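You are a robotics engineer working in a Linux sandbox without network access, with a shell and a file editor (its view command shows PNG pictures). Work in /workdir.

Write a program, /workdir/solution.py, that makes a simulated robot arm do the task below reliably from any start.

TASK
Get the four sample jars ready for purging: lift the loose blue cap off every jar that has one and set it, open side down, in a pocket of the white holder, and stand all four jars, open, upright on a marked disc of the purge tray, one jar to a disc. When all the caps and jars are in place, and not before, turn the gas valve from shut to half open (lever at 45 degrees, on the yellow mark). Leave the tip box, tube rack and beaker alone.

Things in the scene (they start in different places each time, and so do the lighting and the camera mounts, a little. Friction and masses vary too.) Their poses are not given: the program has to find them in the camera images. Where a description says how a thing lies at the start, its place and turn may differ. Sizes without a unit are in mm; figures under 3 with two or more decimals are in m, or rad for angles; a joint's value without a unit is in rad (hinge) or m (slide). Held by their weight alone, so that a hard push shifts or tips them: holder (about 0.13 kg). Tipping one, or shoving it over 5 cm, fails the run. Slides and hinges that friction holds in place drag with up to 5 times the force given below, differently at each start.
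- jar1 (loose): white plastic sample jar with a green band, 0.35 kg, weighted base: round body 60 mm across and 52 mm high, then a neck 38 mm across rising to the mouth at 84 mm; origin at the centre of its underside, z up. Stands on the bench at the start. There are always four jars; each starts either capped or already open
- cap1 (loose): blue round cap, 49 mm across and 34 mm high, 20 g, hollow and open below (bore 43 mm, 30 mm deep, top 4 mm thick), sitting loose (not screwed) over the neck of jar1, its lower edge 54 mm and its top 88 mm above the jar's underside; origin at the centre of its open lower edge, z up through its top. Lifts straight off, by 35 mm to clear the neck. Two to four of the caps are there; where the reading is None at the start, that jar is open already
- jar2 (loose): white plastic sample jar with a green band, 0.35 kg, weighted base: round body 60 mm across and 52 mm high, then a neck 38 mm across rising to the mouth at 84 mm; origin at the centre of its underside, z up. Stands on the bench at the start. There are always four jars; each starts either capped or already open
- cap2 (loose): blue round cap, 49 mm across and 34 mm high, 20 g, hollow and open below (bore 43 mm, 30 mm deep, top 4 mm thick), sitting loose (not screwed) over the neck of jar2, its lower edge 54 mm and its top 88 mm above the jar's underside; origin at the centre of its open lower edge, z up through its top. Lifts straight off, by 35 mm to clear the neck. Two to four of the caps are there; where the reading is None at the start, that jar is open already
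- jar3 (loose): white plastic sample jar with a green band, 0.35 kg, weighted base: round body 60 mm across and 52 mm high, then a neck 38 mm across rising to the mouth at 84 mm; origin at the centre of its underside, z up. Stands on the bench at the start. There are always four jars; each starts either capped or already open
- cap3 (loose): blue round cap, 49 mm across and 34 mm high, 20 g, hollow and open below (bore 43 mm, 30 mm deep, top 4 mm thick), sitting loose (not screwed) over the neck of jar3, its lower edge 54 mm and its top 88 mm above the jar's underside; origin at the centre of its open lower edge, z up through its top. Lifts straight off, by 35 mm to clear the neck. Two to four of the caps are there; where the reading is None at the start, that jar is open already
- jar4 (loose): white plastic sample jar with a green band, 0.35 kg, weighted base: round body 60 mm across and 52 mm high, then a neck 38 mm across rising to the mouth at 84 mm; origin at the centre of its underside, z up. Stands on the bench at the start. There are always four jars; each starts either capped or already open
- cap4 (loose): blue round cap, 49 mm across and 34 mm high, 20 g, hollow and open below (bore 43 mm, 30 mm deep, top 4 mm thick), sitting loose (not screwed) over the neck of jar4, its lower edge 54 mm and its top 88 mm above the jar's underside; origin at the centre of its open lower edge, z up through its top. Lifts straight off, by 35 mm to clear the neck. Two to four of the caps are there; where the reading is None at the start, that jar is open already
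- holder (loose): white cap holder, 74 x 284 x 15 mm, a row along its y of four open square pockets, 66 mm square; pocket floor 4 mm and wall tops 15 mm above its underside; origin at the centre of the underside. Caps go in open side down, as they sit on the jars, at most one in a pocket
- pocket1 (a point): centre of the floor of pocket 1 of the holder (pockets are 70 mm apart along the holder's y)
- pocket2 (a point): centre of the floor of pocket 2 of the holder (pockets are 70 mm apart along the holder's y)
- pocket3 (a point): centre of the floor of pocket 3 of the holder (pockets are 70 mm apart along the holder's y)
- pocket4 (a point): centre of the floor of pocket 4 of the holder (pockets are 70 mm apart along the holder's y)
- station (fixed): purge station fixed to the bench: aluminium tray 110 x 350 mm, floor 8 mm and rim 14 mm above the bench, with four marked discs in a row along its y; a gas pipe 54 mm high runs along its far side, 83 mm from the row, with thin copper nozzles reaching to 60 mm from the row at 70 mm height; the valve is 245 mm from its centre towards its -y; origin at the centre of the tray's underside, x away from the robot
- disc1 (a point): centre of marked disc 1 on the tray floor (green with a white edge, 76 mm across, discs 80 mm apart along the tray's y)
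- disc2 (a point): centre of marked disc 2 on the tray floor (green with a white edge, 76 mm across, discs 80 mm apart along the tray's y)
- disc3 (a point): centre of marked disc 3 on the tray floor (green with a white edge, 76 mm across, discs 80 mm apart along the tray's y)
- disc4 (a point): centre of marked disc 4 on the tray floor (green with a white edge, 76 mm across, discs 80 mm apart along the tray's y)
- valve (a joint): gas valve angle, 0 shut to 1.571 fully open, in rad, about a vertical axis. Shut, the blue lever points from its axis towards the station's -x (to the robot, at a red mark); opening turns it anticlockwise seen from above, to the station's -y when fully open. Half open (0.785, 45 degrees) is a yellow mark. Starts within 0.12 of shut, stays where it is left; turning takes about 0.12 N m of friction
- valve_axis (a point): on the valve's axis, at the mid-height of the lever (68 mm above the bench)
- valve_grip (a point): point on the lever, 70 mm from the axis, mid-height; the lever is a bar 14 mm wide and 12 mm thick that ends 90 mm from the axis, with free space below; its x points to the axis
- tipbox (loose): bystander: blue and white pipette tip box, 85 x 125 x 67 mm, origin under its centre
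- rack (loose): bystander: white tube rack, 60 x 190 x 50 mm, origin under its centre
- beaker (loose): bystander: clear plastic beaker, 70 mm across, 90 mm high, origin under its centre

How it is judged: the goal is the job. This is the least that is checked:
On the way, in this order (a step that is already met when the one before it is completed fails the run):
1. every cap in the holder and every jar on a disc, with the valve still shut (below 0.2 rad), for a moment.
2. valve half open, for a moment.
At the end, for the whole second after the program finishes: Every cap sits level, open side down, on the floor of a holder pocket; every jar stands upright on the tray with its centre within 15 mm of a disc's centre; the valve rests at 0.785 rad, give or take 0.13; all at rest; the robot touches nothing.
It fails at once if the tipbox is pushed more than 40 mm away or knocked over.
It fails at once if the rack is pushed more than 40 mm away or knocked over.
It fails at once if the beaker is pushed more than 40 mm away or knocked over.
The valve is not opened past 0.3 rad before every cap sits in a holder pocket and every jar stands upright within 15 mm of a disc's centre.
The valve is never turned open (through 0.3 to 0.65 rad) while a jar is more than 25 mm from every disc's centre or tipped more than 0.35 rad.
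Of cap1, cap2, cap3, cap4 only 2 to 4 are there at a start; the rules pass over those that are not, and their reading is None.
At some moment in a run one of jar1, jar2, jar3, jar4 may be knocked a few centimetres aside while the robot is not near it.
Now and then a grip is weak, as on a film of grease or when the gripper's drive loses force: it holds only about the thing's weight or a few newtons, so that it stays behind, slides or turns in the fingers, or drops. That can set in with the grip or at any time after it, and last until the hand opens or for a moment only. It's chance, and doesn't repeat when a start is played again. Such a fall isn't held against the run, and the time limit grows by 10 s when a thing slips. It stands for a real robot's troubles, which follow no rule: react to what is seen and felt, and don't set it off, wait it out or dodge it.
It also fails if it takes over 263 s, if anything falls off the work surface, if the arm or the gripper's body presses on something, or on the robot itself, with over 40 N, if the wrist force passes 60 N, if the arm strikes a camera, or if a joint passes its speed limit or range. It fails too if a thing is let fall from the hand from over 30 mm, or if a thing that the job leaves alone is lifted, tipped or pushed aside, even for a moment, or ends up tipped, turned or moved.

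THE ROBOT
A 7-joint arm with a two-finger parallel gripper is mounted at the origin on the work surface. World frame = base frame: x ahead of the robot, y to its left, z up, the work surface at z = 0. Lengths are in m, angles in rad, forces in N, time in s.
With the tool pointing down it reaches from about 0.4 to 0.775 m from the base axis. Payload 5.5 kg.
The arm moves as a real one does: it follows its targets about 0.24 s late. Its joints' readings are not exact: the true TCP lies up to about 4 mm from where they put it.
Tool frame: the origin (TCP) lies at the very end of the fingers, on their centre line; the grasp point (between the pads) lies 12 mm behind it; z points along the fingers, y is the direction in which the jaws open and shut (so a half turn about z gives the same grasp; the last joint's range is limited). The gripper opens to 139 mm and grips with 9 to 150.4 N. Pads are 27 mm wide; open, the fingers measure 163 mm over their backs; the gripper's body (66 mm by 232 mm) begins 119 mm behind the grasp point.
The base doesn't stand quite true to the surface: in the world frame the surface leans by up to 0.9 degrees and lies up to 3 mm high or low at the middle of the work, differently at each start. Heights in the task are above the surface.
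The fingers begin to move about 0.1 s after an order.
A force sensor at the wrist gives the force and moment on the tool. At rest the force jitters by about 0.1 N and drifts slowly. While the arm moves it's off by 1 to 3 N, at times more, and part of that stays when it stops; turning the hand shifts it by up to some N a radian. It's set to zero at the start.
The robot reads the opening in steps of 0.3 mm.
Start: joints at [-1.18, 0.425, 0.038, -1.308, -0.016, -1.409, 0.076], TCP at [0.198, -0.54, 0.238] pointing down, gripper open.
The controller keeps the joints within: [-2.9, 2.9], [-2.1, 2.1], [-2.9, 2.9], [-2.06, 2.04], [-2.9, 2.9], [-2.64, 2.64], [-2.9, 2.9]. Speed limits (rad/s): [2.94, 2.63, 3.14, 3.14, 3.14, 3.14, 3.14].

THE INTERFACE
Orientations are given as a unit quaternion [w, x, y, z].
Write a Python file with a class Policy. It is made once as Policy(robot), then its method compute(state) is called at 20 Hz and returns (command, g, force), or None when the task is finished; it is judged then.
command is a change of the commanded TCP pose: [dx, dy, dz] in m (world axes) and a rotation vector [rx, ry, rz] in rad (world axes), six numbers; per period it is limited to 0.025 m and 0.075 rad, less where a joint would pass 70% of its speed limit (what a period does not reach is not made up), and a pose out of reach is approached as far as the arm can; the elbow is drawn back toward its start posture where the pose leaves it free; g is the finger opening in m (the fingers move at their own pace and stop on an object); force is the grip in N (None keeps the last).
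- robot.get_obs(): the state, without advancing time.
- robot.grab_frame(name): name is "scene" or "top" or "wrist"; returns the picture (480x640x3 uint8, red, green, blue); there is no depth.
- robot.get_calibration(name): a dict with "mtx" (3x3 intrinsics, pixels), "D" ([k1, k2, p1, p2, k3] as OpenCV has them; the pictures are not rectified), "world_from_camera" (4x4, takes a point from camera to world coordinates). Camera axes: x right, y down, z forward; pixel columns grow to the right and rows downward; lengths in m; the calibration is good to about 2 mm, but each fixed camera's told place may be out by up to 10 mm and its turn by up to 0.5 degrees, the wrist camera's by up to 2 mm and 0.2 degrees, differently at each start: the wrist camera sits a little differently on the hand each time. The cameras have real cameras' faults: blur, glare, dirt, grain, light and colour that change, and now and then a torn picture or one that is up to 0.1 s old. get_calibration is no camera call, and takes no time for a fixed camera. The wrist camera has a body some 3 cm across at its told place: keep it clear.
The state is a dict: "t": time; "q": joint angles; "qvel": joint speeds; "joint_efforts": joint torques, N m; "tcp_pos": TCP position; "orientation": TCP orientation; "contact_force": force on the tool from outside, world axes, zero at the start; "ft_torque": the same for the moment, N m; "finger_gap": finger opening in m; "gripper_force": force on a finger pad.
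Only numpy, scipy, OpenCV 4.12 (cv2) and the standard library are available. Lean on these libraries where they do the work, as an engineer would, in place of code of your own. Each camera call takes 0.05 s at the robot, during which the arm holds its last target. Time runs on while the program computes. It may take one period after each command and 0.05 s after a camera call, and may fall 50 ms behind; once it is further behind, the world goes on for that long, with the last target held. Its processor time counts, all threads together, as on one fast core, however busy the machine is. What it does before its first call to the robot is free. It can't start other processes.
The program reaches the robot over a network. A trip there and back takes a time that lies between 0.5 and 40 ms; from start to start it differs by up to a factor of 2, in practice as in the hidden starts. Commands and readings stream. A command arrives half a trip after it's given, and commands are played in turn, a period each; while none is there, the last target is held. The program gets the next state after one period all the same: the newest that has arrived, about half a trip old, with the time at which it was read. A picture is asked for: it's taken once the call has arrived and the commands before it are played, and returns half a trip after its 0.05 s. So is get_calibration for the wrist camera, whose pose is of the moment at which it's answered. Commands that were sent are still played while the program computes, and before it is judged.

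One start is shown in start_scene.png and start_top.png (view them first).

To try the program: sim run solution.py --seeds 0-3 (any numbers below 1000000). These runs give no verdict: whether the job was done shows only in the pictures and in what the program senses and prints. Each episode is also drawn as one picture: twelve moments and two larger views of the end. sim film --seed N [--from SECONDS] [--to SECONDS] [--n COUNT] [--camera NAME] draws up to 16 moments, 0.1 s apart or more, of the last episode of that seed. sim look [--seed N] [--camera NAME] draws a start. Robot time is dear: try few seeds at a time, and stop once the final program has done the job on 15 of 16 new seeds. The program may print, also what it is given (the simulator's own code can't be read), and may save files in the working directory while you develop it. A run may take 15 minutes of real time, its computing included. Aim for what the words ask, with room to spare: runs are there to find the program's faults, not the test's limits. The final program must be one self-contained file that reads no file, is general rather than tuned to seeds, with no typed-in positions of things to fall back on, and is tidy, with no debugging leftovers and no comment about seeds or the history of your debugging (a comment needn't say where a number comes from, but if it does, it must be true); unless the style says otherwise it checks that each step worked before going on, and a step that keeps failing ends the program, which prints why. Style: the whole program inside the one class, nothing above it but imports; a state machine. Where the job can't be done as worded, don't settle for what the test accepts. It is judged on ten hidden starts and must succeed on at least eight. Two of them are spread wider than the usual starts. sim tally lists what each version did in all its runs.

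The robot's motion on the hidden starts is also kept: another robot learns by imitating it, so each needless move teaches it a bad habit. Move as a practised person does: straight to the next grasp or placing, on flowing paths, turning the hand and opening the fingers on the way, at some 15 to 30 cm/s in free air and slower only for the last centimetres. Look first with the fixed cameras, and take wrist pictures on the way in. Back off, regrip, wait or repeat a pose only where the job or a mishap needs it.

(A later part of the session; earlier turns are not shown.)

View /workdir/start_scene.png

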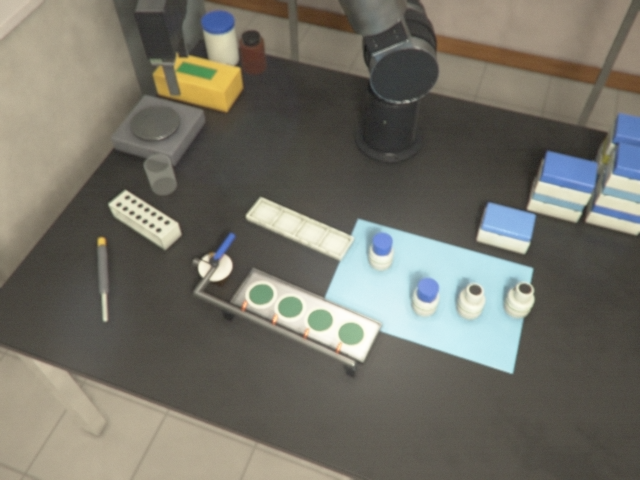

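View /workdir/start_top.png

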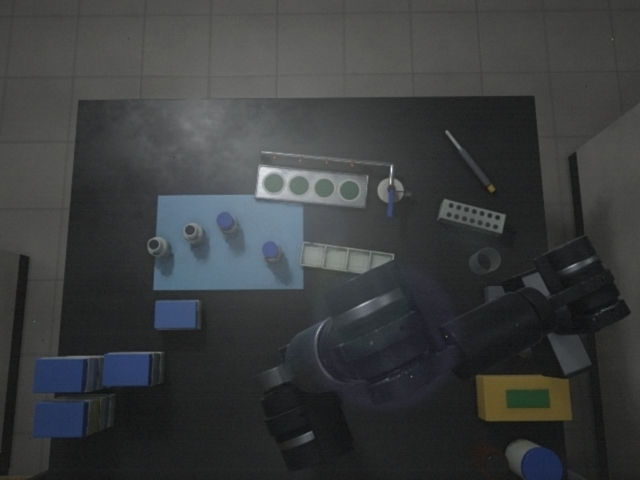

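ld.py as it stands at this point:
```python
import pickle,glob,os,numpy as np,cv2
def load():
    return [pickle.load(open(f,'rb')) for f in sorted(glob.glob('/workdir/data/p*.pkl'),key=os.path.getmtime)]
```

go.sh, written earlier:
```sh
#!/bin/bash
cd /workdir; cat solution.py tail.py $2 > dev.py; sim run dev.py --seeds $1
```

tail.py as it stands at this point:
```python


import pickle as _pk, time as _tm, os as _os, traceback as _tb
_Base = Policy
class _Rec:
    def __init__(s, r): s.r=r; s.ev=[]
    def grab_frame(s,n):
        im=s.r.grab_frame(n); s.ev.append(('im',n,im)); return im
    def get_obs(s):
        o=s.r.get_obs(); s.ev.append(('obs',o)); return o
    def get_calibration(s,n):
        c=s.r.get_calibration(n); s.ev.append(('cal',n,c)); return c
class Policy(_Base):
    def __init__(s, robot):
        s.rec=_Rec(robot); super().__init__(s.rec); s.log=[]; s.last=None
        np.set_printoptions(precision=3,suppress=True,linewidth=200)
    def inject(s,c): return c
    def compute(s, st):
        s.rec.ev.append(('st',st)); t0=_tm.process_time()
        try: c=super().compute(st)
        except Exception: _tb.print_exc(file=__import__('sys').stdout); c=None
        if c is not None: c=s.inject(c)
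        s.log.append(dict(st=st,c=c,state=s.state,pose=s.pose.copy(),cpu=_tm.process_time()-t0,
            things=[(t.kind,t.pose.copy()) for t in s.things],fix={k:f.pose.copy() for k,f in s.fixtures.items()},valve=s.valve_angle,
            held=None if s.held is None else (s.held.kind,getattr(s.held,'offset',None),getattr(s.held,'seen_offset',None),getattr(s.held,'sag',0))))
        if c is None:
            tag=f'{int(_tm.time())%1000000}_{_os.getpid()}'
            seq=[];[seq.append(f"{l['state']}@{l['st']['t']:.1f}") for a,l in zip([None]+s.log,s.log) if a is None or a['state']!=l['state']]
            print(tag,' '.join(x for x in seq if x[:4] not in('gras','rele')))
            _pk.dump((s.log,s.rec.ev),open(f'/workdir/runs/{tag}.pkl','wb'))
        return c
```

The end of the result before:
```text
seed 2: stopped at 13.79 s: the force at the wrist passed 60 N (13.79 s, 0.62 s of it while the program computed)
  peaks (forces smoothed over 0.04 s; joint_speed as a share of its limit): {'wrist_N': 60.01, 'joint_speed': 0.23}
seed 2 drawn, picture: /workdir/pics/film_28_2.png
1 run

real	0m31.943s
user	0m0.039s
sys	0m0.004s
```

```bash
cd /workdir; python3 - <<'E'
s=open('tail.py').read()
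s=s.replace("s.last=None","s.tag=f'{int(_tm.time())%1000000}_{_os.getpid()}'; s.f=open(f'/workdir/runs/{s.tag}.pkl','wb'); print(s.tag)")
s=s.replace("""        if c is None:
            tag=f'{int(_tm.time())%1000000}_{_os.getpid()}'
""","""        _pk.dump((s.log[-1],s.rec.ev),s.f); s.f.flush(); s.rec.ev=[]
        if c is None:
""").replace("print(tag,","print(").replace("            _pk.dump((s.log,s.rec.ev),open(f'/workdir/runs/{tag}.pkl','wb'))\n","")
open('tail.py','w').write(s)
E
cat >> ld.py <<'E'
def run(tag=None):
    f=sorted(glob.glob('/workdir/runs/*.pkl'),key=os.path.getmtime)[-1] if not tag else glob.glob(f'/workdir/runs/{tag}*.pkl')[0]
    L=[];f=open(f,'rb')
    while True:
        try:l,e=pickle.load(f)
        except Exception:break
        l['ev']=e;L.append(l)
    return L
E
cat > sh.py <<'E'
from ld import *
import sys
np.set_printoptions(precision=1,suppress=True,linewidth=220)
L=run(sys.argv[1] if sys.argv[1]!='-' else None);a,b=map(float,sys.argv[2:4]);k=int(sys.argv[4]) if len(sys.argv)>4 else 1
for l in L[::k]:
    s=l['st']
    if a<=s['t']<=b: print(f"{s['t']:.2f} {l['state'][:6]} cmd",l['pose']*[1e3,1e3,1e3,57.3],'tcp',s['tcp_pos']*1e3,f"gap{s['finger_gap']*1e3:.1f} gf{s['gripper_force']:.0f}",s['contact_force'],f"{l['cpu']*1e3:.0f}ms",*[e[1][0] for e in l['ev'] if e[0]=='im'],*([x*1e3 for x in l['held'][1:] if x is not None] if l['held'] else []))
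E
./go.sh 2; python3 sh.py - 0 9 4;python3 sh.py - 9 20
```

View /workdir/pics/film_28_2.png

```text
seed 2: stopped at 19.79 s: the force at the wrist passed 60 N (19.79 s, 0.59 s of it while the program computed)
  peaks (forces smoothed over 0.04 s; joint_speed as a share of its limit): {'wrist_N': 60.04, 'joint_speed': 0.23}
  printed:
    222290_28760
seed 2 drawn, picture: /workdir/pics/film_29_2.png
1 run
0.00 reach cmd [ 198.6 -538.2  238.2  -69.9] tcp [ 197.7 -539.9  238.5] gap138.7 gf0 [0. 0. 0.] 648ms s s t t
1.00 reach cmd [ 211.1 -513.5  233.9  -69.9] tcp [ 198.3 -538.7  238.2] gap120.8 gf0 [-0.5 -0.9  0.6] 0ms
1.20 reach cmd [ 234.5 -467.2  226.   -69.9] tcp [ 206.5 -521.4  234.4] gap75.6 gf0 [-1.3 -1.4 -0.2] 1ms
1.40 reach cmd [ 264.7 -407.6  215.7  -69.9] tcp [ 226.7 -484.3  229.3] gap73.1 gf0 [ 0.3 -1.4 -0.7] 5ms w
1.65 reach cmd [ 288.7 -360.   207.5  -69.9] tcp [ 256.5 -427.7  220.4] gap73.1 gf0 [-0.  -0.2 -0.1] 0ms
1.90 reach cmd [ 318.8 -300.5  197.3  -69.9] tcp [ 286.4 -368.1  210.2] gap73.1 gf0 [-0.4 -0.5  1.2] 0ms
2.10 reach cmd [ 348.9 -240.9  187.1  -69.9] tcp [ 310.5 -320.6  201.9] gap73.1 gf0 [ 0.2 -0.2 -0.3] 10ms w
2.35 reach cmd [ 372.9 -193.2  178.9  -69.9] tcp [ 340.4 -261.3  191.7] gap73.1 gf0 [-0.1  0.2  0.1] 0ms
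2.61 reach cmd [ 403.  -133.6  168.7  -69.9] tcp [ 371.4 -199.7  181.1] gap73.1 gf0 [-0.2  0.4 -0.2] 0ms
2.86 reach cmd [432.9 -74.  158.5 -69.9] tcp [ 400.9 -142.1  172.2] gap73.1 gf0 [-0.5  0.2 -0.2] 0ms
3.11 reach cmd [462.8 -14.7 146.7 -69.9] tcp [429.4 -82.8 161.5] gap73.1 gf0 [ 0.   0.2 -0.2] 0ms
3.36 reach cmd [484.8  29.1 123.1 -69.9] tcp [459.3 -24.1 149.3] gap73.1 gf0 [0.  0.1 0.8] 0ms
3.61 reach cmd [487.   33.4 110.  -69.9] tcp [479.6  19.7 126.9] gap73.1 gf0 [ 0.2  0.7 -0.3] 0ms
3.86 reach cmd [487.   33.4 110.  -69.9] tcp [485.3  30.8 113. ] gap73.1 gf0 [ 0.1 -0.1  0.1] 0ms
4.12 reach cmd [482.8  30.3 110.  -69.9] tcp [486.9  32.2 111.1] gap73.1 gf0 [ 0.1 -0.2  0.2] 0ms
4.37 reach cmd [479.8  28.1  81.8 -69.9] tcp [484.7  30.5 108.6] gap73.1 gf0 [-0.3 -0.1  1.1] 0ms
4.57 reach cmd [479.2  27.6  72.  -69.9] tcp [481.5  28.8  91.2] gap73.1 gf0 [ 0.4  0.1 -0.1] 0ms
4.77 grasp cmd [479.2  27.6  72.  -69.9] tcp [478.6  27.9  75.5] gap73.1 gf0 [ 0.   0.1 -0.7] 0ms
4.97 grasp cmd [479.2  27.6  72.  -69.9] tcp [479.   27.7  73.2] gap54.9 gf0 [ 0.1 -0.2  0.1] 0ms
5.22 carry cmd [479.2  27.6  84.  -69.9] tcp [478.8  27.7  72.7] gap48.6 gf5 [-0.1 -0.   0.3] 0ms [-7.2 -1.2] [-7.2 -1.2] 0.0
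5.42 carry cmd [479.1  27.5 116.3 -69.9] tcp [477.9  27.5  78.8] gap48.6 gf3 [-0.7  0.3 -2. ] 0ms [-7.2 -1.2] [-7.2 -1.2] 0.0
5.62 carry cmd [460.6  -1.6 132.4 -71. ] tcp [479.4  27.  104.8] gap48.6 gf3 [0.6 0.7 0.4] 0ms [-7.2 -1.2] [-7.2 -1.2] 0.0
5.87 carry cmd [427.6 -60.2 123.8 -78.9] tcp [465.8   4.  127.2] gap48.6 gf3 [0.6 0.2 0.8] 0ms [-7.2 -1.2] [-7.8 -1.4] 0.0
6.12 carry cmd [ 402.2 -120.8  109.5  -90.9] tcp [435.3 -49.7 125.2] gap48.6 gf3 [-0.2  0.1  0. ] 0ms [-7.2 -1.2] [-6.7 -2.4] 0.0
6.37 carry cmd [ 385.2 -184.3   94.4 -101.1] tcp [ 409.4 -108.4  113.8] gap48.6 gf3 [-0.6  1.3  0. ] 0ms [-7.2 -1.2] [-6.7 -2.4] 0.0
6.62 carry cmd [ 376.8 -238.7   70.4 -104.3] tcp [ 388.9 -171.    97.9] gap48.6 gf3 [-1.3 -1.2 -0.1] 0ms [-7.2 -1.2] [-6.8 -2.1] 0.0
6.88 carry cmd [ 376.  -249.2   41.5 -104.3] tcp [ 377.9 -225.    76. ] gap48.6 gf3 [-0.6 -2.3  1.3] 0ms [-7.2 -1.2] [-8.2 -1.9] 0.0
7.12 carry cmd [ 376.1 -249.2   30.1 -104.3] tcp [ 375.5 -246.    49. ] gap48.6 gf3 [-0.2 -1.3 -0.5] 0ms [-7.2 -1.2] [-8.  -1.1] 0.0
7.33 carry cmd [ 376.2 -249.2   25.1 -104.3] tcp [ 376.2 -247.8   35.4] gap48.6 gf3 [-1.  -0.8 -0.5] 0ms [-7.2 -1.2] [-8.  -1.1] 0.0
7.53 carry cmd [ 376.2 -249.2   20.1 -104.3] tcp [ 376.6 -248.7   28.4] gap48.6 gf3 [-0.4 -0.8  0.2] 0ms [-7.2 -1.2] [-8.  -1.1] 0.0
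7.72 carry cmd [ 376.2 -249.2   15.1 -104.3] tcp [ 376.4 -249.1   22.6] gap48.6 gf3 [-0.7 -1.  -0.4] 0ms [-7.2 -1.2] [-8.  -1.1] 0.0
7.92 carry cmd [ 376.2 -249.2   17.3 -104.3] tcp [ 376.2 -249.2   17.3] gap48.3 gf16 [-1.6  0.9 13.8] 0ms [-7.2 -1.2] [-8.  -1.1] 0.0
8.18 reach cmd [ 376.2 -249.2   19.3 -104.3] tcp [ 376.1 -249.4   15.3] gap58.6 gf0 [-0.3 -1.2  0.3] 0ms
8.38 reach cmd [ 376.2 -249.2   45.9 -104.3] tcp [ 374.9 -248.2   17.5] gap61.1 gf0 [-1.  -0.5 -1.2] 0ms
8.57 reach cmd [ 379.1 -225.5   73.6 -104.3] tcp [ 375.6 -248.6   36.1] gap61.1 gf0 [-0.5 -1.9 -1.2] 1ms
8.82 reach cmd [ 390.7 -162.1   92.6 -104.3] tcp [ 381.5 -225.7   69.6] gap61.8 gf0 [-0.8 -2.7  0.6] 0ms
9.03 reach cmd [ 406.  -111.2  102.6 -104.3] tcp [ 390.4 -182.    88.2] gap62.1 gf0 [-1.3 -1.   0.2] 0ms
9.07 reach cmd [ 410.7  -98.8  105.  -104.3] tcp [ 393.3 -170.    91.6] gap62.1 gf0 [-1.2 -1.5  0.2] 0ms
9.12 reach cmd [ 418.4  -80.5  108.7 -104.3] tcp [ 396.3 -158.    94.7] gap62.1 gf0 [-0.7 -1.9  0. ] 0ms
9.18 reach cmd [ 426.8  -62.4  112.4 -104.3] tcp [ 399.7 -145.6   97.5] gap62.1 gf0 [-0.7 -1.  -0.4] 20ms w
9.28 reach cmd [ 432.8  -50.5  114.7 -104.3] tcp [ 407.6 -117.7  102.9] gap62.1 gf0 [-0.4 -0.2 -0. ] 0ms
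9.33 reach cmd [ 439.   -38.8  116.8 -104.3] tcp [ 411.7 -106.   105.3] gap62.1 gf0 [-0.5 -0.8 -0.1] 1ms
9.38 reach cmd [ 448.9  -21.2  118.9 -104.3] tcp [416.  -94.6 107.7] gap62.1 gf0 [-1.4 -1.3  0.3] 0ms
9.43 reach cmd [ 459.1   -4.   119.4 -104.3] tcp [420.9 -83.1 110.2] gap62.1 gf0 [-0.2 -0.4  0.5] 23ms w
9.53 reach cmd [ 465.     5.7  118.5 -104.3] tcp [432.8 -59.  115.4] gap62.1 gf0 [ 0.1 -0.4  0.1] 0ms
9.58 reach cmd [ 470.    13.6  116.7 -104.3] tcp [438.7 -47.5 117.6] gap62.1 gf0 [-0.4 -1.3 -0.1] 0ms
9.63 reach cmd [ 474.9   21.1  112.8 -104.3] tcp [444.7 -36.3 119.2] gap62.1 gf0 [-0.9 -1.7  0.1] 0ms
9.68 reach cmd [ 478.3   26.3  106.1 -104.3] tcp [450.8 -25.3 120.2] gap62.1 gf0 [ 0.1 -1.1  0.5] 24ms w
9.78 reach cmd [ 478.9   27.3  101.9 -104.3] tcp [462.1  -5.  119.5] gap62.1 gf0 [-0.3 -0.1  0.4] 0ms
9.83 reach cmd [ 479.    27.4  100.  -104.3] tcp [466.3   3.1 118. ] gap62.1 gf0 [1.  0.2 0.4] 0ms
9.88 reach cmd [ 479.    27.4  100.  -104.3] tcp [469.1   9.6 115.8] gap62.1 gf0 [-0.6  0.4  0.5] 0ms
9.93 reach cmd [ 479.    27.4  100.  -104.3] tcp [471.7  14.8 112.8] gap62.1 gf0 [-0.2 -0.2  0.2] 25ms w
10.03 reach cmd [ 479.    27.4  100.  -104.3] tcp [474.7  21.  106.5] gap62.1 gf0 [-0.6  0.3 -0.2] 0ms
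10.08 reach cmd [ 479.    27.4  100.  -104.3] tcp [475.5  22.7 104.2] gap62.1 gf0 [-0.5 -0.5 -0.6] 0ms
10.13 reach cmd [ 479.    27.4  100.  -104.3] tcp [476.3  23.7 102.8] gap62.1 gf0 [-0.6 -0.9 -0.5] 1ms
10.18 reach cmd [ 479.2   27.5   95.5 -104.3] tcp [477.   24.5 101.9] gap62.1 gf0 [-0.9 -1.  -0.3] 21ms w
10.28 reach cmd [ 479.5   27.6   90.5 -104.3] tcp [478.1  25.5 101.4] gap62.1 gf0 [-0.7 -0.8  0.1] 0ms
10.33 reach cmd [ 479.8   27.7   83.5 -104.3] tcp [478.7  25.8 101.1] gap62.1 gf0 [-1.2 -0.9  0.2] 0ms
10.38 reach cmd [ 480.    27.7   72.2 -104.3] tcp [479.8  26.1 100.4] gap62.1 gf0 [-0.8 -0.6  1.2] 0ms
10.43 reach cmd [ 480.2   27.8   66.7 -104.3] tcp [480.9  26.4  98.6] gap62.1 gf0 [-0.5 -1.   1.8] 1ms
10.48 reach cmd [ 480.3   27.8   62.6 -104.3] tcp [481.4  26.7  95.1] gap62.1 gf0 [-0.8 -0.8  1.6] 0ms
10.53 reach cmd [ 480.4   27.8   62.  -104.3] tcp [481.4  27.   89.8] gap62.1 gf0 [-0.4 -0.4  0.6] 0ms
10.58 reach cmd [ 480.4   27.8   62.  -104.3] tcp [480.9  27.2  83.6] gap62.1 gf0 [-0.2 -0.9 -0. ] 0ms
10.63 reach cmd [ 480.4   27.8   62.  -104.3] tcp [480.1  27.3  77.4] gap62.1 gf0 [-0.7 -0.8 -1.5] 0ms
10.68 reach cmd [ 480.4   27.8   62.  -104.3] tcp [479.4  27.3  72.1] gap62.1 gf0 [-0.7 -0.6 -1.5] 0ms
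10.73 reach cmd [ 480.4   27.8   62.  -104.3] tcp [479.   27.4  68.2] gap62.1 gf0 [-1.  -0.8 -1.2] 0ms
10.78 reach cmd [ 480.4   27.8   62.  -104.3] tcp [479.1  27.6  65.8] gap62.1 gf0 [-0.9 -0.9 -0.9] 0ms
10.83 grasp cmd [ 480.4   27.8   62.  -104.3] tcp [479.4  27.9  64.4] gap62.1 gf0 [-0.9 -1.2 -0.4] 0ms
10.88 grasp cmd [ 480.4   27.8   62.  -104.3] tcp [479.9  28.2  63.8] gap62.1 gf0 [-1.  -0.9 -0.2] 0ms
10.93 grasp cmd [ 480.4   27.8   62.  -104.3] tcp [480.3  28.3  63.6] gap62.1 gf0 [-0.8 -0.8 -0.1] 0ms
10.98 grasp cmd [ 480.4   27.8   62.  -104.3] tcp [480.6  28.3  63.5] gap55.5 gf0 [-0.6 -0.8 -0.1] 0ms
11.03 grasp cmd [ 480.4   27.8   62.  -104.3] tcp [480.7  28.2  63.4] gap43.8 gf0 [-0.6 -1.1  0.1] 0ms
11.08 grasp cmd [ 480.4   27.8   62.  -104.3] tcp [480.8  28.1  63.2] gap37.3 gf40 [-0.9 -0.3  6.3] 0ms
11.13 carry cmd [ 480.4   27.8   64.  -104.3] tcp [480.8  28.   63.1] gap37.3 gf40 [-0.5  0.8 15.8] 22ms w [ 0.5 -0.3] [ 0.5 -0.3] 0.0
11.23 carry cmd [ 480.4   27.8   68.  -104.3] tcp [480.9  28.1  63.1] gap37.3 gf40 [-0.9  1.  18.7] 0ms [ 0.5 -0.3] [ 0.5 -0.3] 0.0
11.28 carry cmd [ 480.4   27.8   74.  -104.3] tcp [480.9  28.   63.1] gap37.3 gf40 [-0.5  1.1 17.7] 0ms [ 0.5 -0.3] [ 0.5 -0.3] 0.0
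11.33 carry cmd [ 480.    27.6   79.8 -104.3] tcp [480.8  28.1  63.2] gap37.3 gf40 [-1.3  0.5  9.5] 0ms [ 0.5 -0.3] [ 0.5 -0.3] 0.0
11.38 carry cmd [ 476.8   25.8   85.7 -104.3] tcp [480.3  28.   63.5] gap37.3 gf40 [-0.3 -1.2 -4.2] 0ms [ 0.5 -0.3] [ 0.5 -0.3] 0.0
11.43 carry cmd [ 470.5   22.2   91.1 -104.3] tcp [479.1  27.9  64.9] gap37.3 gf40 [-0.8 -0.4 -4.1] 0ms [ 0.5 -0.3] [ 0.5 -0.3] 0.0
11.48 carry cmd [ 461.9   17.3   95.9 -104.3] tcp [478.3  27.8  67.7] gap37.3 gf40 [-0.5 -0.4 -4.1] 0ms [ 0.5 -0.3] [ 0.5 -0.3] 0.0
11.53 carry cmd [ 451.5   10.9  100.4 -104.3] tcp [477.6  27.5  71.7] gap37.3 gf40 [ 0.6 -0.1 -3.8] 0ms [ 0.5 -0.3] [ 0.5 -0.3] 0.0
11.58 carry cmd [ 437.3    0.9  105.5 -104.3] tcp [476.   26.3  76.6] gap37.3 gf40 [ 0.9 -0.2 -4.3] 0ms [ 0.5 -0.3] [ 0.5 -0.3] 0.0
11.63 carry cmd [ 427.8   -7.8  108.9 -104.3] tcp [473.3  24.3  82. ] gap37.3 gf40 [ 1.6  0.4 -3.1] 22ms w [ 0.5 -0.3] [ 0.5 -0.3] 0.0
11.74 carry cmd [ 423.4  -14.1  110.8 -104.3] tcp [460.3  15.9  93.5] gap37.3 gf40 [-1.2 -0.3 -2. ] 1ms [ 0.5 -0.3] [ 0.5 -0.3] 0.0
11.79 carry cmd [ 421.2  -20.2  112.5 -104.3] tcp [454.   11.3  98.3] gap37.3 gf40 [-0.9 -0.4 -1.6] 0ms [ 0.5 -0.3] [ 0.5 -0.3] 0.0
11.84 carry cmd [ 422.6  -31.   114.7 -104.3] tcp [447.9   6.4 102.3] gap37.3 gf40 [-0.5 -0.7 -2. ] 0ms [ 0.5 -0.3] [ 0.5 -0.3] 0.0
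11.89 carry cmd [ 432.4  -43.1  116.6 -104.3] tcp [441.8   0.9 105.5] gap37.3 gf40 [-1.4 -0.6 -2.2] 22ms w [ 0.5 -0.3] [ 0.5 -0.3] 0.0
11.99 carry cmd [ 442.2  -50.9  117.5 -104.3] tcp [432.6 -11.5 110.5] gap37.3 gf40 [-2.3 -1.1 -1.9] 0ms [ 0.5 -0.3] [ 0.5 -0.3] 0.0
12.04 carry cmd [ 453.5  -58.2  118.  -104.3] tcp [430.4 -17.8 112.3] gap37.3 gf40 [-1.4 -0.3 -1.8] 0ms [ 0.5 -0.3] [ 0.5 -0.3] 0.0
12.09 carry cmd [ 471.1  -68.3  118.3 -104.3] tcp [429.9 -24.2 113.8] gap37.3 gf40 [-4.1  0.  -3.6] 0ms [ 0.5 -0.3] [ 0.5 -0.3] 0.0
12.14 carry cmd [ 489.1  -77.6  118.1 -104.3] tcp [432.6 -31.  115.6] gap37.3 gf40 [-3.5 -0.2 -3.4] 26ms w [ 0.5 -0.3] [ 0.5 -0.3] 0.0
12.24 carry cmd [ 501.2  -83.6  117.6 -104.3] tcp [446.  -46.2 118.8] gap37.3 gf40 [-0.1 -2.  -2.4] 0ms [ 0.5 -0.3] [ 0.5 -0.3] 0.0
12.29 carry cmd [ 513.3  -89.5  117.  -104.3] tcp [453.7 -53.5 119.2] gap37.3 gf40 [-1.8 -1.7 -2.7] 0ms [ 0.5 -0.3] [ 0.5 -0.3] 0.0
12.34 carry cmd [ 531.6  -98.1  115.5 -104.3] tcp [462.5 -60.2 119.4] gap37.3 gf40 [-2.  -0.9 -2.4] 0ms [ 0.5 -0.3] [ 0.5 -0.3] 0.0
12.39 carry cmd [ 549.8 -106.6  113.3 -104.3] tcp [472.6 -66.8 119.5] gap37.3 gf40 [-1.7 -0.6 -2.6] 20ms w [ 0.5 -0.3] [ 0.5 -0.3] 0.0
12.49 carry cmd [ 561.  -111.7  111.3 -104.3] tcp [495.7 -79.4 119. ] gap37.3 gf40 [ 0.7 -2.3 -2.2] 0ms [ 0.5 -0.3] [ 0.5 -0.3] 0.0
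12.54 carry cmd [ 570.5 -116.   109.1 -104.3] tcp [506.6 -85.2 118.1] gap37.3 gf40 [-1.  -1.1 -3.4] 0ms [ 0.5 -0.3] [ 0.5 -0.3] 0.0
12.59 carry cmd [ 580.3 -120.5  105.8 -104.3] tcp [517.6 -91.1 117.2] gap37.3 gf40 [-1.4 -1.4 -3.1] 0ms [ 0.5 -0.3] [ 0.5 -0.3] 0.0
12.64 carry cmd [ 586.9 -123.6  102.  -104.3] tcp [529.2 -96.9 116.1] gap37.3 gf40 [-0.8 -1.2 -1.6] 21ms w [ 0.5 -0.3] [ 0.5 -0.3] 0.0
12.74 carry cmd [ 590.1 -125.    98.2 -104.3] tcp [ 550.9 -107.6  112.5] gap37.3 gf40 [ 1.6 -1.3 -1.8] 0ms [ 0.5 -0.3] [ 0.5 -0.3] 0.0
12.79 carry cmd [ 591.1 -125.5   93.1 -104.3] tcp [ 559.3 -112.   109.9] gap37.3 gf40 [ 0.8 -0.9 -2.4] 0ms [ 0.5 -0.3] [ 0.5 -0.3] 0.0
12.84 carry cmd [ 591.1 -125.5   86.7 -104.3] tcp [ 566.4 -115.7  107.3] gap37.3 gf40 [ 0.6 -0.3 -2.5] 0ms [ 0.5 -0.3] [ 0.5 -0.3] 0.0
12.89 carry cmd [ 591.1 -125.5   82.2 -104.3] tcp [ 572.7 -118.9  104.6] gap37.3 gf40 [ 0.1 -0.7 -2.4] 23ms w [ 0.5 -0.3] [ 0.5 -0.3] 0.0
12.99 carry cmd [ 591.1 -125.5   80.1 -104.3] tcp [ 580.4 -122.8   97.8] gap37.3 gf40 [-0.2 -1.5 -2.6] 0ms [ 0.5 -0.3] [ 0.5 -0.3] 0.0
13.04 carry cmd [ 591.1 -125.5   78.5 -104.3] tcp [ 583.  -123.7   94.3] gap37.3 gf40 [-0.3 -1.1 -2.9] 0ms [ 0.5 -0.3] [ 0.5 -0.3] 0.0
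13.09 carry cmd [ 591.1 -125.5   77.1 -104.3] tcp [ 585.2 -124.1   91.2] gap37.3 gf40 [-0.1 -0.9 -3. ] 0ms [ 0.5 -0.3] [ 0.5 -0.3] 0.0
13.14 carry cmd [ 591.1 -125.5   75.9 -104.3] tcp [ 586.8 -124.4   88.3] gap37.3 gf40 [-0.2 -0.8 -2.7] 0ms [ 0.5 -0.3] [ 0.5 -0.3] 0.0
13.19 carry cmd [ 591.1 -125.5   74.6 -104.3] tcp [ 588.2 -124.5   85.9] gap37.3 gf40 [-0.6 -1.1 -3.3] 0ms [ 0.5 -0.3] [ 0.5 -0.3] 0.0
13.24 carry cmd [ 591.1 -125.5   73.4 -104.3] tcp [ 589.6 -124.7   84. ] gap37.3 gf40 [-0.4 -0.7 -3. ] 0ms [ 0.5 -0.3] [ 0.5 -0.3] 0.0
13.29 carry cmd [ 591.1 -125.5   72.1 -104.3] tcp [ 590.6 -124.9   82.3] gap37.3 gf40 [-0.1 -0.5 -2.6] 0ms [ 0.5 -0.3] [ 0.5 -0.3] 0.0
13.34 carry cmd [ 591.1 -125.5   70.9 -104.3] tcp [ 591.1 -125.    80.5] gap37.3 gf40 [-0.4 -0.9 -2.9] 0ms [ 0.5 -0.3] [ 0.5 -0.3] 0.0
13.39 carry cmd [ 591.1 -125.5   69.6 -104.3] tcp [ 591.2 -125.    78.8] gap37.3 gf40 [-0.4 -0.7 -2.9] 0ms [ 0.5 -0.3] [ 0.5 -0.3] 0.0
13.44 carry cmd [ 591.1 -125.5   68.4 -104.3] tcp [ 591.2 -125.1   77.1] gap37.3 gf40 [-0.7 -0.7 -2.9] 0ms [ 0.5 -0.3] [ 0.5 -0.3] 0.0
13.49 carry cmd [ 591.1 -125.5   67.1 -104.3] tcp [ 591.2 -125.2   75.5] gap37.3 gf40 [-0.7 -0.7 -2.7] 0ms [ 0.5 -0.3] [ 0.5 -0.3] 0.0
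13.54 carry cmd [ 591.1 -125.5   65.9 -104.3] tcp [ 591.2 -125.3   73.9] gap37.3 gf40 [-0.9 -0.6 -2.7] 0ms [ 0.5 -0.3] [ 0.5 -0.3] 0.0
13.59 carry cmd [ 591.1 -125.5   64.6 -104.3] tcp [ 591.2 -125.4   72.4] gap37.3 gf40 [-1.1 -1.2 -3.1] 0ms [ 0.5 -0.3] [ 0.5 -0.3] 0.0
13.64 carry cmd [ 591.1 -125.5   63.4 -104.3] tcp [ 591.2 -125.4   71. ] gap37.3 gf40 [-0.4 -0.9 -2.6] 1ms [ 0.5 -0.3] [ 0.5 -0.3] 0.0
13.69 carry cmd [ 591.1 -125.5   70.2 -104.3] tcp [ 591.4 -125.6   70.2] gap37.3 gf40 [-6.   6.3 48.9] 0ms [ 0.5 -0.3] [ 0.5 -0.3] 0.0
13.74 releas cmd [ 591.1 -125.5   70.2 -104.3] tcp [ 591.6 -125.7   70. ] gap37.3 gf40 [-9.2  5.5 48.7] 0ms
13.79 releas cmd [ 591.1 -125.5   70.2 -104.3] tcp [ 591.9 -126.    70. ] gap37.3 gf40 [-8.5  5.4 51. ] 51ms s
13.90 releas cmd [ 591.1 -125.5   70.2 -104.3] tcp [ 592.  -125.8   69.2] gap44.5 gf0 [ 0.2 -0.7  1. ] 0ms
13.95 reach cmd [ 591.1 -125.5   72.2 -104.3] tcp [ 591.6 -125.6   68.9] gap48.0 gf0 [-0.8 -0.7  0. ] 0ms
14.00 reach cmd [ 591.1 -125.5   76.2 -104.3] tcp [ 591.7 -125.6   68.8] gap49.3 gf0 [-0.4 -1.   0.1] 0ms
14.05 reach cmd [ 591.1 -125.5   82.2 -104.3] tcp [ 591.5 -125.7   68.8] gap49.7 gf0 [-0.  -0.9  0.1] 0ms
14.10 reach cmd [ 591.1 -125.5   90.2 -104.3] tcp [ 590.7 -125.5   69. ] gap50.0 gf0 [-0.2 -1.  -0.5] 0ms
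14.15 reach cmd [ 591.1 -125.5   97.4 -104.3] tcp [ 589.8 -125.4   70. ] gap50.0 gf0 [-0.7 -0.8 -1.2] 0ms
14.20 reach cmd [ 590.7 -125.2  103.2 -104.3] tcp [ 589.5 -125.3   72.5] gap50.0 gf0 [-1.1 -1.  -1.4] 0ms
14.25 reach cmd [ 587.8 -122.9  108.8 -104.3] tcp [ 589.6 -125.3   76.6] gap50.0 gf0 [-0.9 -0.8 -1.3] 0ms
14.30 reach cmd [ 582.  -118.6  113.8 -104.3] tcp [ 590.1 -125.4   81.9] gap50.0 gf0 [-0.2 -0.4 -0.8] 0ms
14.35 reach cmd [ 574.1 -112.5  117.8 -104.3] tcp [ 590.5 -125.4   87.8] gap50.0 gf0 [-0.1 -1.4 -0.3] 0ms
14.40 reach cmd [ 558.5 -100.6  122.8 -104.2] tcp [ 590.  -125.    93.7] gap50.0 gf0 [ 0.8 -1.8 -0.3] 0ms
14.45 reach cmd [ 542.6  -88.4  125.9 -104.1] tcp [ 588.3 -124.    99.2] gap50.0 gf0 [ 0.5 -2.6  0.6] 23ms w
14.55 reach cmd [ 532.   -80.1  127.3 -104. ] tcp [ 579.2 -117.4  109. ] gap55.9 gf0 [-0.9 -1.5 -0.5] 0ms
14.60 reach cmd [ 521.5  -71.8  128.4 -103.9] tcp [ 572.9 -112.4  113.6] gap60.0 gf0 [ 1.  -1.6  0.9] 0ms
14.65 reach cmd [ 511.   -63.4  129.2 -103.7] tcp [ 564.8 -106.3  117.5] gap61.4 gf0 [-0.4 -1.   1. ] 0ms
14.70 reach cmd [ 500.5  -54.8  129.7 -103.6] tcp [556.2 -99.5 120.8] gap61.8 gf0 [ 0.1 -1.2  1.1] 0ms
14.75 reach cmd [ 485.1  -41.7  130.1 -103.3] tcp [547.2 -92.  123.7] gap61.8 gf0 [-0.  -1.3  1. ] 0ms
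14.80 reach cmd [ 470.1  -28.1  130.1 -102.9] tcp [537.8 -84.2 126.1] gap62.1 gf0 [-0.7 -1.3  0.6] 27ms w
14.90 reach cmd [ 460.5  -18.6  130.1 -102.6] tcp [517.4 -67.2 129.4] gap62.1 gf0 [-1.4 -0.4  0.2] 0ms
14.95 reach cmd [ 451.2   -8.8  130.1 -102.3] tcp [507.9 -58.9 130.8] gap62.1 gf0 [-1.4 -1.6  0.8] 0ms
15.00 reach cmd [ 438.4    6.8  130.1 -101.8] tcp [498.3 -50.5 131.5] gap62.1 gf0 [-0.9 -1.5  0.4] 0ms
15.05 reach cmd [ 427.6   24.   130.1 -101.2] tcp [488.3 -41.8 131.8] gap62.1 gf0 [-0.6 -1.7  0.3] 25ms w
15.15 reach cmd [ 422.1   36.3  130.1 -100.8] tcp [468.3 -22.  132. ] gap62.1 gf0 [-1.5  0.1  0.1] 0ms
15.20 reach cmd [ 418.4   49.2  130.1 -100.3] tcp [459.5 -12.2 132.4] gap62.1 gf0 [-0.5 -0.1 -0.1] 0ms
15.25 reach cmd [416.4  69.3 130.1 -99.7] tcp [451.3  -2.4 132.6] gap62.1 gf0 [-2.1 -0.7 -0.2] 0ms
15.30 reach cmd [418.3  89.5 130.  -99.3] tcp [443.6   7.8 132.7] gap62.1 gf0 [-1.9 -1.7  0.5] 31ms w
15.40 reach cmd [421.1 102.6 129.5 -99. ] tcp [431.6  31.6 133. ] gap62.1 gf0 [-1.9 -0.3  0.4] 0ms
15.45 reach cmd [424.8 115.6 128.5 -98.8] tcp [427.7  43.6 133.1] gap62.1 gf0 [-1.9 -1.2  0.6] 0ms
15.50 reach cmd [431.5 134.5 125.9 -98.7] tcp [425.3  55.7 133.3] gap62.1 gf0 [-2.4 -1.   0.2] 0ms
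15.55 reach cmd [438.4 151.4 121.9 -98.6] tcp [424.3  68.1 133.2] gap62.1 gf0 [-0.9 -0.8  0.4] 26ms w
15.65 reach cmd [442.3 160.6 118.5 -98.6] tcp [426.1  94.  132.5] gap62.1 gf0 [-0.4  0.2  0.7] 0ms
15.70 reach cmd [445.5 167.8 114.7 -98.6] tcp [428.2 106.3 131.5] gap62.1 gf0 [-1.1 -0.2  1.1] 0ms
15.75 reach cmd [448.5 174.4 108.6 -98.6] tcp [431. 118. 130.] gap62.1 gf0 [-0.9  0.2  1.1] 0ms
15.80 reach cmd [449.7 177.1 101.4 -98.6] tcp [433.9 129.2 128. ] gap62.1 gf0 [-0.5  0.4  1.6] 9ms w
15.91 reach cmd [449.8 177.2 100.  -98.6] tcp [440.3 150.2 121.1] gap62.1 gf0 [0.2 1.4 0.3] 0ms
15.96 reach cmd [449.8 177.2 100.  -98.6] tcp [442.5 157.4 117.4] gap62.1 gf0 [0.6 0.6 0.7] 0ms
16.01 reach cmd [449.8 177.2 100.  -98.6] tcp [444.4 162.9 113.4] gap62.1 gf0 [-0.1  0.1 -0.1] 0ms
16.06 reach cmd [449.8 177.2 100.  -98.6] tcp [445.7 166.9 109.6] gap62.1 gf0 [-0.1  0.5 -0.4] 14ms w
16.16 reach cmd [449.8 177.2 100.  -98.6] tcp [447.1 171.6 104.3] gap62.1 gf0 [-0.7 -0.5 -0.9] 0ms
16.21 reach cmd [449.8 177.2 100.  -98.6] tcp [447.8 173.3 102.9] gap62.1 gf0 [-0.3 -0.5 -0.7] 0ms
16.26 reach cmd [449.8 177.2 100.  -98.6] tcp [448.4 174.5 102.2] gap62.1 gf0 [-0.6 -0.3 -0.5] 0ms
16.31 reach cmd [448.9 176.5 100.  -98.6] tcp [449.  175.2 101.9] gap62.1 gf0 [-0.5 -0.4  0.3] 16ms w
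16.41 reach cmd [447.8 175.5 100.  -98.6] tcp [449.8 175.8 101.5] gap62.1 gf0 [-0.4 -0.8  0.1] 0ms
16.46 reach cmd [446.8 174.7  98.  -98.6] tcp [449.8 176.1 101.3] gap62.1 gf0 [-0.6 -0.6 -0.1] 0ms
16.51 reach cmd [446.1 174.1  90.5 -98.6] tcp [449.7 176.2 101. ] gap62.1 gf0 [-0.6 -0.8  0. ] 0ms
16.56 reach cmd [445.5 173.6  78.5 -98.6] tcp [449.8 176.3 100.9] gap62.1 gf0 [-0.3 -0.7  0.6] 13ms w
16.66 reach cmd [445.1 173.2  71.8 -98.6] tcp [449.3 175.9  98.7] gap62.1 gf0 [-0.3 -0.7  0.6] 1ms
16.71 reach cmd [444.8 173.   66.3 -98.6] tcp [448.6 175.4  96.2] gap62.1 gf0 [-1.  -1.   1.1] 0ms
16.76 reach cmd [444.6 172.8  62.4 -98.6] tcp [448.2 175.1  92.3] gap62.1 gf0 [-1.  -1.1  1.4] 0ms
16.81 reach cmd [444.4 172.7  62.  -98.6] tcp [447.5 174.7  87.2] gap62.1 gf0 [-0.5 -1.   0.8] 0ms
16.86 reach cmd [444.4 172.7  62.  -98.6] tcp [446.5 174.2  81.5] gap62.1 gf0 [-0.6 -1.   0.3] 0ms
16.91 reach cmd [444.4 172.7  62.  -98.6] tcp [445.5 173.6  75.9] gap62.1 gf0 [-0.4 -1.3  0.4] 0ms
16.96 reach cmd [444.4 172.7  62.  -98.6] tcp [444.6 173.1  71.2] gap62.1 gf0 [-0.5 -0.5 -1. ] 0ms
17.01 reach cmd [444.4 172.7  62.  -98.6] tcp [444.  172.7  67.7] gap62.1 gf0 [-0.3 -0.8 -1. ] 0ms
17.06 grasp cmd [444.4 172.7  62.  -98.6] tcp [443.8 172.6  65.5] gap62.1 gf0 [-0.5 -0.6 -0.7] 0ms
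17.11 grasp cmd [444.4 172.7  62.  -98.6] tcp [443.9 172.6  64.3] gap62.1 gf0 [-0.6 -0.5 -0.5] 0ms
17.16 grasp cmd [444.4 172.7  62.  -98.6] tcp [444.2 172.6  63.8] gap62.1 gf0 [-0.9 -0.7 -0.1] 0ms
17.21 grasp cmd [444.4 172.7  62.  -98.6] tcp [444.5 172.7  63.5] gap55.5 gf0 [-0.8 -0.6 -0.2] 0ms
17.26 grasp cmd [444.4 172.7  62.  -98.6] tcp [444.6 172.8  63.4] gap43.8 gf0 [-0.6 -0.6  0.1] 0ms
17.31 grasp cmd [444.4 172.7  62.  -98.6] tcp [444.7 172.8  63.3] gap37.3 gf40 [-0.6 -0.   5.1] 0ms
17.36 carry cmd [444.4 172.7  64.  -98.6] tcp [444.8 172.8  63.2] gap37.3 gf40 [-0.4  0.7 16.8] 16ms w [ 0.5 -0.3] [ 0.5 -0.3] 0.0
17.46 carry cmd [444.4 172.7  68.  -98.6] tcp [444.8 172.8  63.1] gap37.3 gf40 [-0.7  0.5 19.2] 0ms [ 0.5 -0.3] [ 0.5 -0.3] 0.0
17.51 carry cmd [444.4 172.7  74.  -98.6] tcp [444.8 172.8  63.2] gap37.3 gf40 [-1.   0.1 15. ] 0ms [ 0.5 -0.3] [ 0.5 -0.3] 0.0
17.56 carry cmd [444.2 172.2  80.3 -98.6] tcp [444.7 172.8  63.2] gap37.3 gf40 [-0.9 -0.3  4.3] 0ms [ 0.5 -0.3] [ 0.5 -0.3] 0.0
17.61 carry cmd [442.5 169.2  86.5 -98.6] tcp [444.2 172.7  63.6] gap37.3 gf40 [ 0.  -0.5 -5. ] 0ms [ 0.5 -0.3] [ 0.5 -0.3] 0.0
17.66 carry cmd [439.  163.   92.3 -98.6] tcp [443.1 172.2  65. ] gap37.3 gf40 [-1.2 -0.9 -5.9] 0ms [ 0.5 -0.3] [ 0.5 -0.3] 0.0
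17.71 carry cmd [434.3 154.1  97.3 -98.6] tcp [442.6 171.8  67.9] gap37.3 gf40 [-0.6 -0.8 -6. ] 0ms [ 0.5 -0.3] [ 0.5 -0.3] 0.0
17.76 carry cmd [428.7 143.  101.6 -98.6] tcp [442.3 171.   72.1] gap37.3 gf40 [-0.2  0.2 -5.9] 1ms [ 0.5 -0.3] [ 0.5 -0.3] 0.0
17.81 carry cmd [420.7 125.1 106.6 -98.6] tcp [441.5 169.3  77.1] gap37.3 gf40 [ 0.8  1.3 -4.7] 0ms [ 0.5 -0.3] [ 0.5 -0.3] 0.0
17.86 carry cmd [414.7 106.1 110.2 -98.6] tcp [440.1 166.2  82.8] gap37.3 gf40 [-0.   2.2 -3.7] 13ms w [ 0.5 -0.3] [ 0.8 -0.3] 0.0
17.96 carry cmd [412.7  93.3 111.9 -98.6] tcp [434.4 152.7  93.8] gap37.3 gf40 [-0.8 -0.1 -4. ] 0ms [ 0.5 -0.3] [ 0.8 -0.3] 0.0
18.01 carry cmd [413.   82.1 113.1 -98.6] tcp [430.8 143.7  98.7] gap37.3 gf40 [-1.  -0.1 -3.2] 0ms [ 0.5 -0.3] [ 0.8 -0.3] 0.0
18.06 carry cmd [418.3  64.9 114.7 -98.6] tcp [427.3 134.  102.8] gap37.3 gf40 [-0.7  0.2 -3.3] 0ms [ 0.5 -0.3] [ 0.8 -0.3] 0.0
18.11 carry cmd [430.   48.6 116.3 -98.6] tcp [424.1 123.3 106.4] gap37.3 gf40 [-1.2  0.6 -3.8] 14ms w [ 0.5 -0.3] [ 0.5 -0.3] 0.0
18.22 carry cmd [439.8  39.4 117.3 -98.6] tcp [420.9  98.4 112.3] gap37.3 gf40 [-0.8 -2.1 -3.6] 0ms [ 0.5 -0.3] [ 0.5 -0.3] 0.0
18.27 carry cmd [450.5  31.1 118.1 -98.6] tcp [421.2  87.8 114.2] gap37.3 gf40 [-0.8 -0.6 -3. ] 0ms [ 0.5 -0.3] [ 0.5 -0.3] 0.0
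18.32 carry cmd [467.4  20.1 119.2 -98.6] tcp [422.8  77.7 115.7] gap37.3 gf40 [-2.3 -0.7 -4.8] 0ms [ 0.5 -0.3] [ 0.5 -0.3] 0.0
18.37 carry cmd [484.9   9.9 119.9 -98.6] tcp [427.   67.8 117.4] gap37.3 gf33 [-3.1 -1.2 -2.5] 13ms w [ 0.5 -0.3] [ 1.2 -0.2] 0.0
18.47 carry cmd [496.8   3.5 120.  -98.6] tcp [441.9  48.7 120.5] gap37.3 gf40 [ 0.2 -0.9 -2.8] 0ms [ 0.5 -0.3] [ 1.2 -0.2] 0.0
18.52 carry cmd [508.8  -2.7 119.8 -98.6] tcp [450.1  40.  121.1] gap37.3 gf40 [-0.8  0.  -5.4] 0ms [ 0.5 -0.3] [ 1.2 -0.2] 0.0
18.57 carry cmd [526.9 -11.7 119.  -98.6] tcp [459.   31.7 121.7] gap37.3 gf40 [-1.8 -0.1 -4.9] 0ms [ 0.5 -0.3] [ 1.2 -0.2] 0.0
18.62 carry cmd [545.1 -20.5 117.5 -98.6] tcp [469.   23.7 122.3] gap37.3 gf40 [-2.1 -1.5 -4.2] 16ms w [ 0.5 -0.3] [2.8 0. ] 0.0
18.72 carry cmd [557.2 -26.3 115.9 -98.6] tcp [491.8   9.  123.1] gap37.3 gf40 [ 1.  -0.9 -3.5] 0ms [ 0.5 -0.3] [2.8 0. ] 0.0
18.77 carry cmd [568.5 -31.6 113.9 -98.6] tcp [502.7   2.5 122.7] gap37.3 gf40 [-0.2 -0.7 -4. ] 0ms [ 0.5 -0.3] [2.8 0. ] 0.0
18.82 carry cmd [581.4 -37.6 110.4 -98.6] tcp [513.7  -3.6 122.3] gap37.3 gf40 [-1.  -0.3 -4. ] 0ms [ 0.5 -0.3] [2.8 0. ] 0.0
18.87 carry cmd [590.7 -41.9 106.4 -98.6] tcp [525.4  -9.5 121.8] gap37.3 gf40 [-0.3 -0.6 -4.3] 18ms w [ 0.5 -0.3] [2.8 0. ] 0.0
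18.97 carry cmd [595.4 -44.1 103.  -98.6] tcp [549.  -21.5 119.4] gap37.3 gf40 [ 1.5 -0.8 -3.9] 0ms [ 0.5 -0.3] [2.8 0. ] 0.0
19.02 carry cmd [598.5 -45.5  98.5 -98.6] tcp [558.6 -26.8 117.1] gap37.3 gf40 [ 0.7 -1.1 -4.8] 0ms [ 0.5 -0.3] [2.8 0. ] 0.0
19.07 carry cmd [599.3 -45.9  90.6 -98.6] tcp [567.1 -31.4 114.7] gap37.3 gf40 [-0.5 -1.4 -4.4] 0ms [ 0.5 -0.3] [2.8 0. ] 0.0
19.12 carry cmd [599.3 -45.9  84.9 -98.6] tcp [574.8 -35.5 112.1] gap37.3 gf40 [ 0.9 -1.7 -3.3] 17ms w [ 0.5 -0.3] [2.8 0. ] 0.0
19.22 carry cmd [599.3 -45.9  82.3 -98.6] tcp [585.9 -41.5 105.1] gap37.3 gf40 [ 0.8 -1.8 -3.8] 0ms [ 0.5 -0.3] [2.8 0. ] 0.0
19.27 carry cmd [599.3 -45.9  80.2 -98.6] tcp [589.  -43.1 100.9] gap37.3 gf40 [-0.1 -1.9 -4. ] 0ms [ 0.5 -0.3] [2.8 0. ] 0.0
19.32 carry cmd [599.3 -45.9  78.5 -98.6] tcp [591.7 -44.   96.7] gap37.3 gf40 [ 0.3 -1.2 -4.4] 1ms [ 0.5 -0.3] [2.8 0. ] 0.0
19.37 carry cmd [599.3 -45.9  77.2 -98.6] tcp [593.7 -44.5  92.8] gap37.3 gf40 [ 0.  -0.9 -4.8] 0ms [ 0.5 -0.3] [2.8 0. ] 0.0
19.42 carry cmd [599.3 -45.9  75.9 -98.6] tcp [595.2 -44.7  89.4] gap37.3 gf40 [-0.4 -0.8 -5.3] 0ms [ 0.5 -0.3] [2.8 0. ] 0.0
19.47 carry cmd [599.3 -45.9  74.7 -98.6] tcp [596.5 -44.8  86.7] gap37.3 gf40 [-0.4 -0.6 -4.5] 0ms [ 0.5 -0.3] [2.8 0. ] 0.0
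19.52 carry cmd [599.3 -45.9  73.4 -98.6] tcp [597.9 -44.9  84.5] gap37.3 gf40 [-0.1 -0.9 -4.3] 0ms [ 0.5 -0.3] [2.8 0. ] 0.0
19.57 carry cmd [599.3 -45.9  72.2 -98.6] tcp [598.8 -45.   82.6] gap37.3 gf40 [-0.1 -0.7 -4.3] 0ms [ 0.5 -0.3] [2.8 0. ] 0.0
19.62 carry cmd [599.3 -45.9  70.9 -98.6] tcp [599.2 -45.1  80.7] gap37.3 gf40 [-0.6 -0.9 -4.3] 0ms [ 0.5 -0.3] [2.8 0. ] 0.0
19.67 carry cmd [599.3 -45.9  69.7 -98.6] tcp [599.3 -45.2  79. ] gap37.3 gf40 [-0.4 -0.8 -4.2] 0ms [ 0.5 -0.3] [2.8 0. ] 0.0
19.72 carry cmd [599.3 -45.9  78.1 -98.6] tcp [599.4 -45.8  78.1] gap37.3 gf40 [-9.6  7.  59. ] 1ms [ 0.5 -0.3] [2.8 0. ] 0.0
19.77 releas cmd [599.3 -45.9  78.1 -98.6] tcp [599.6 -45.9  78. ] gap37.3 gf40 [-12.7   5.9  63.5] 1ms
```

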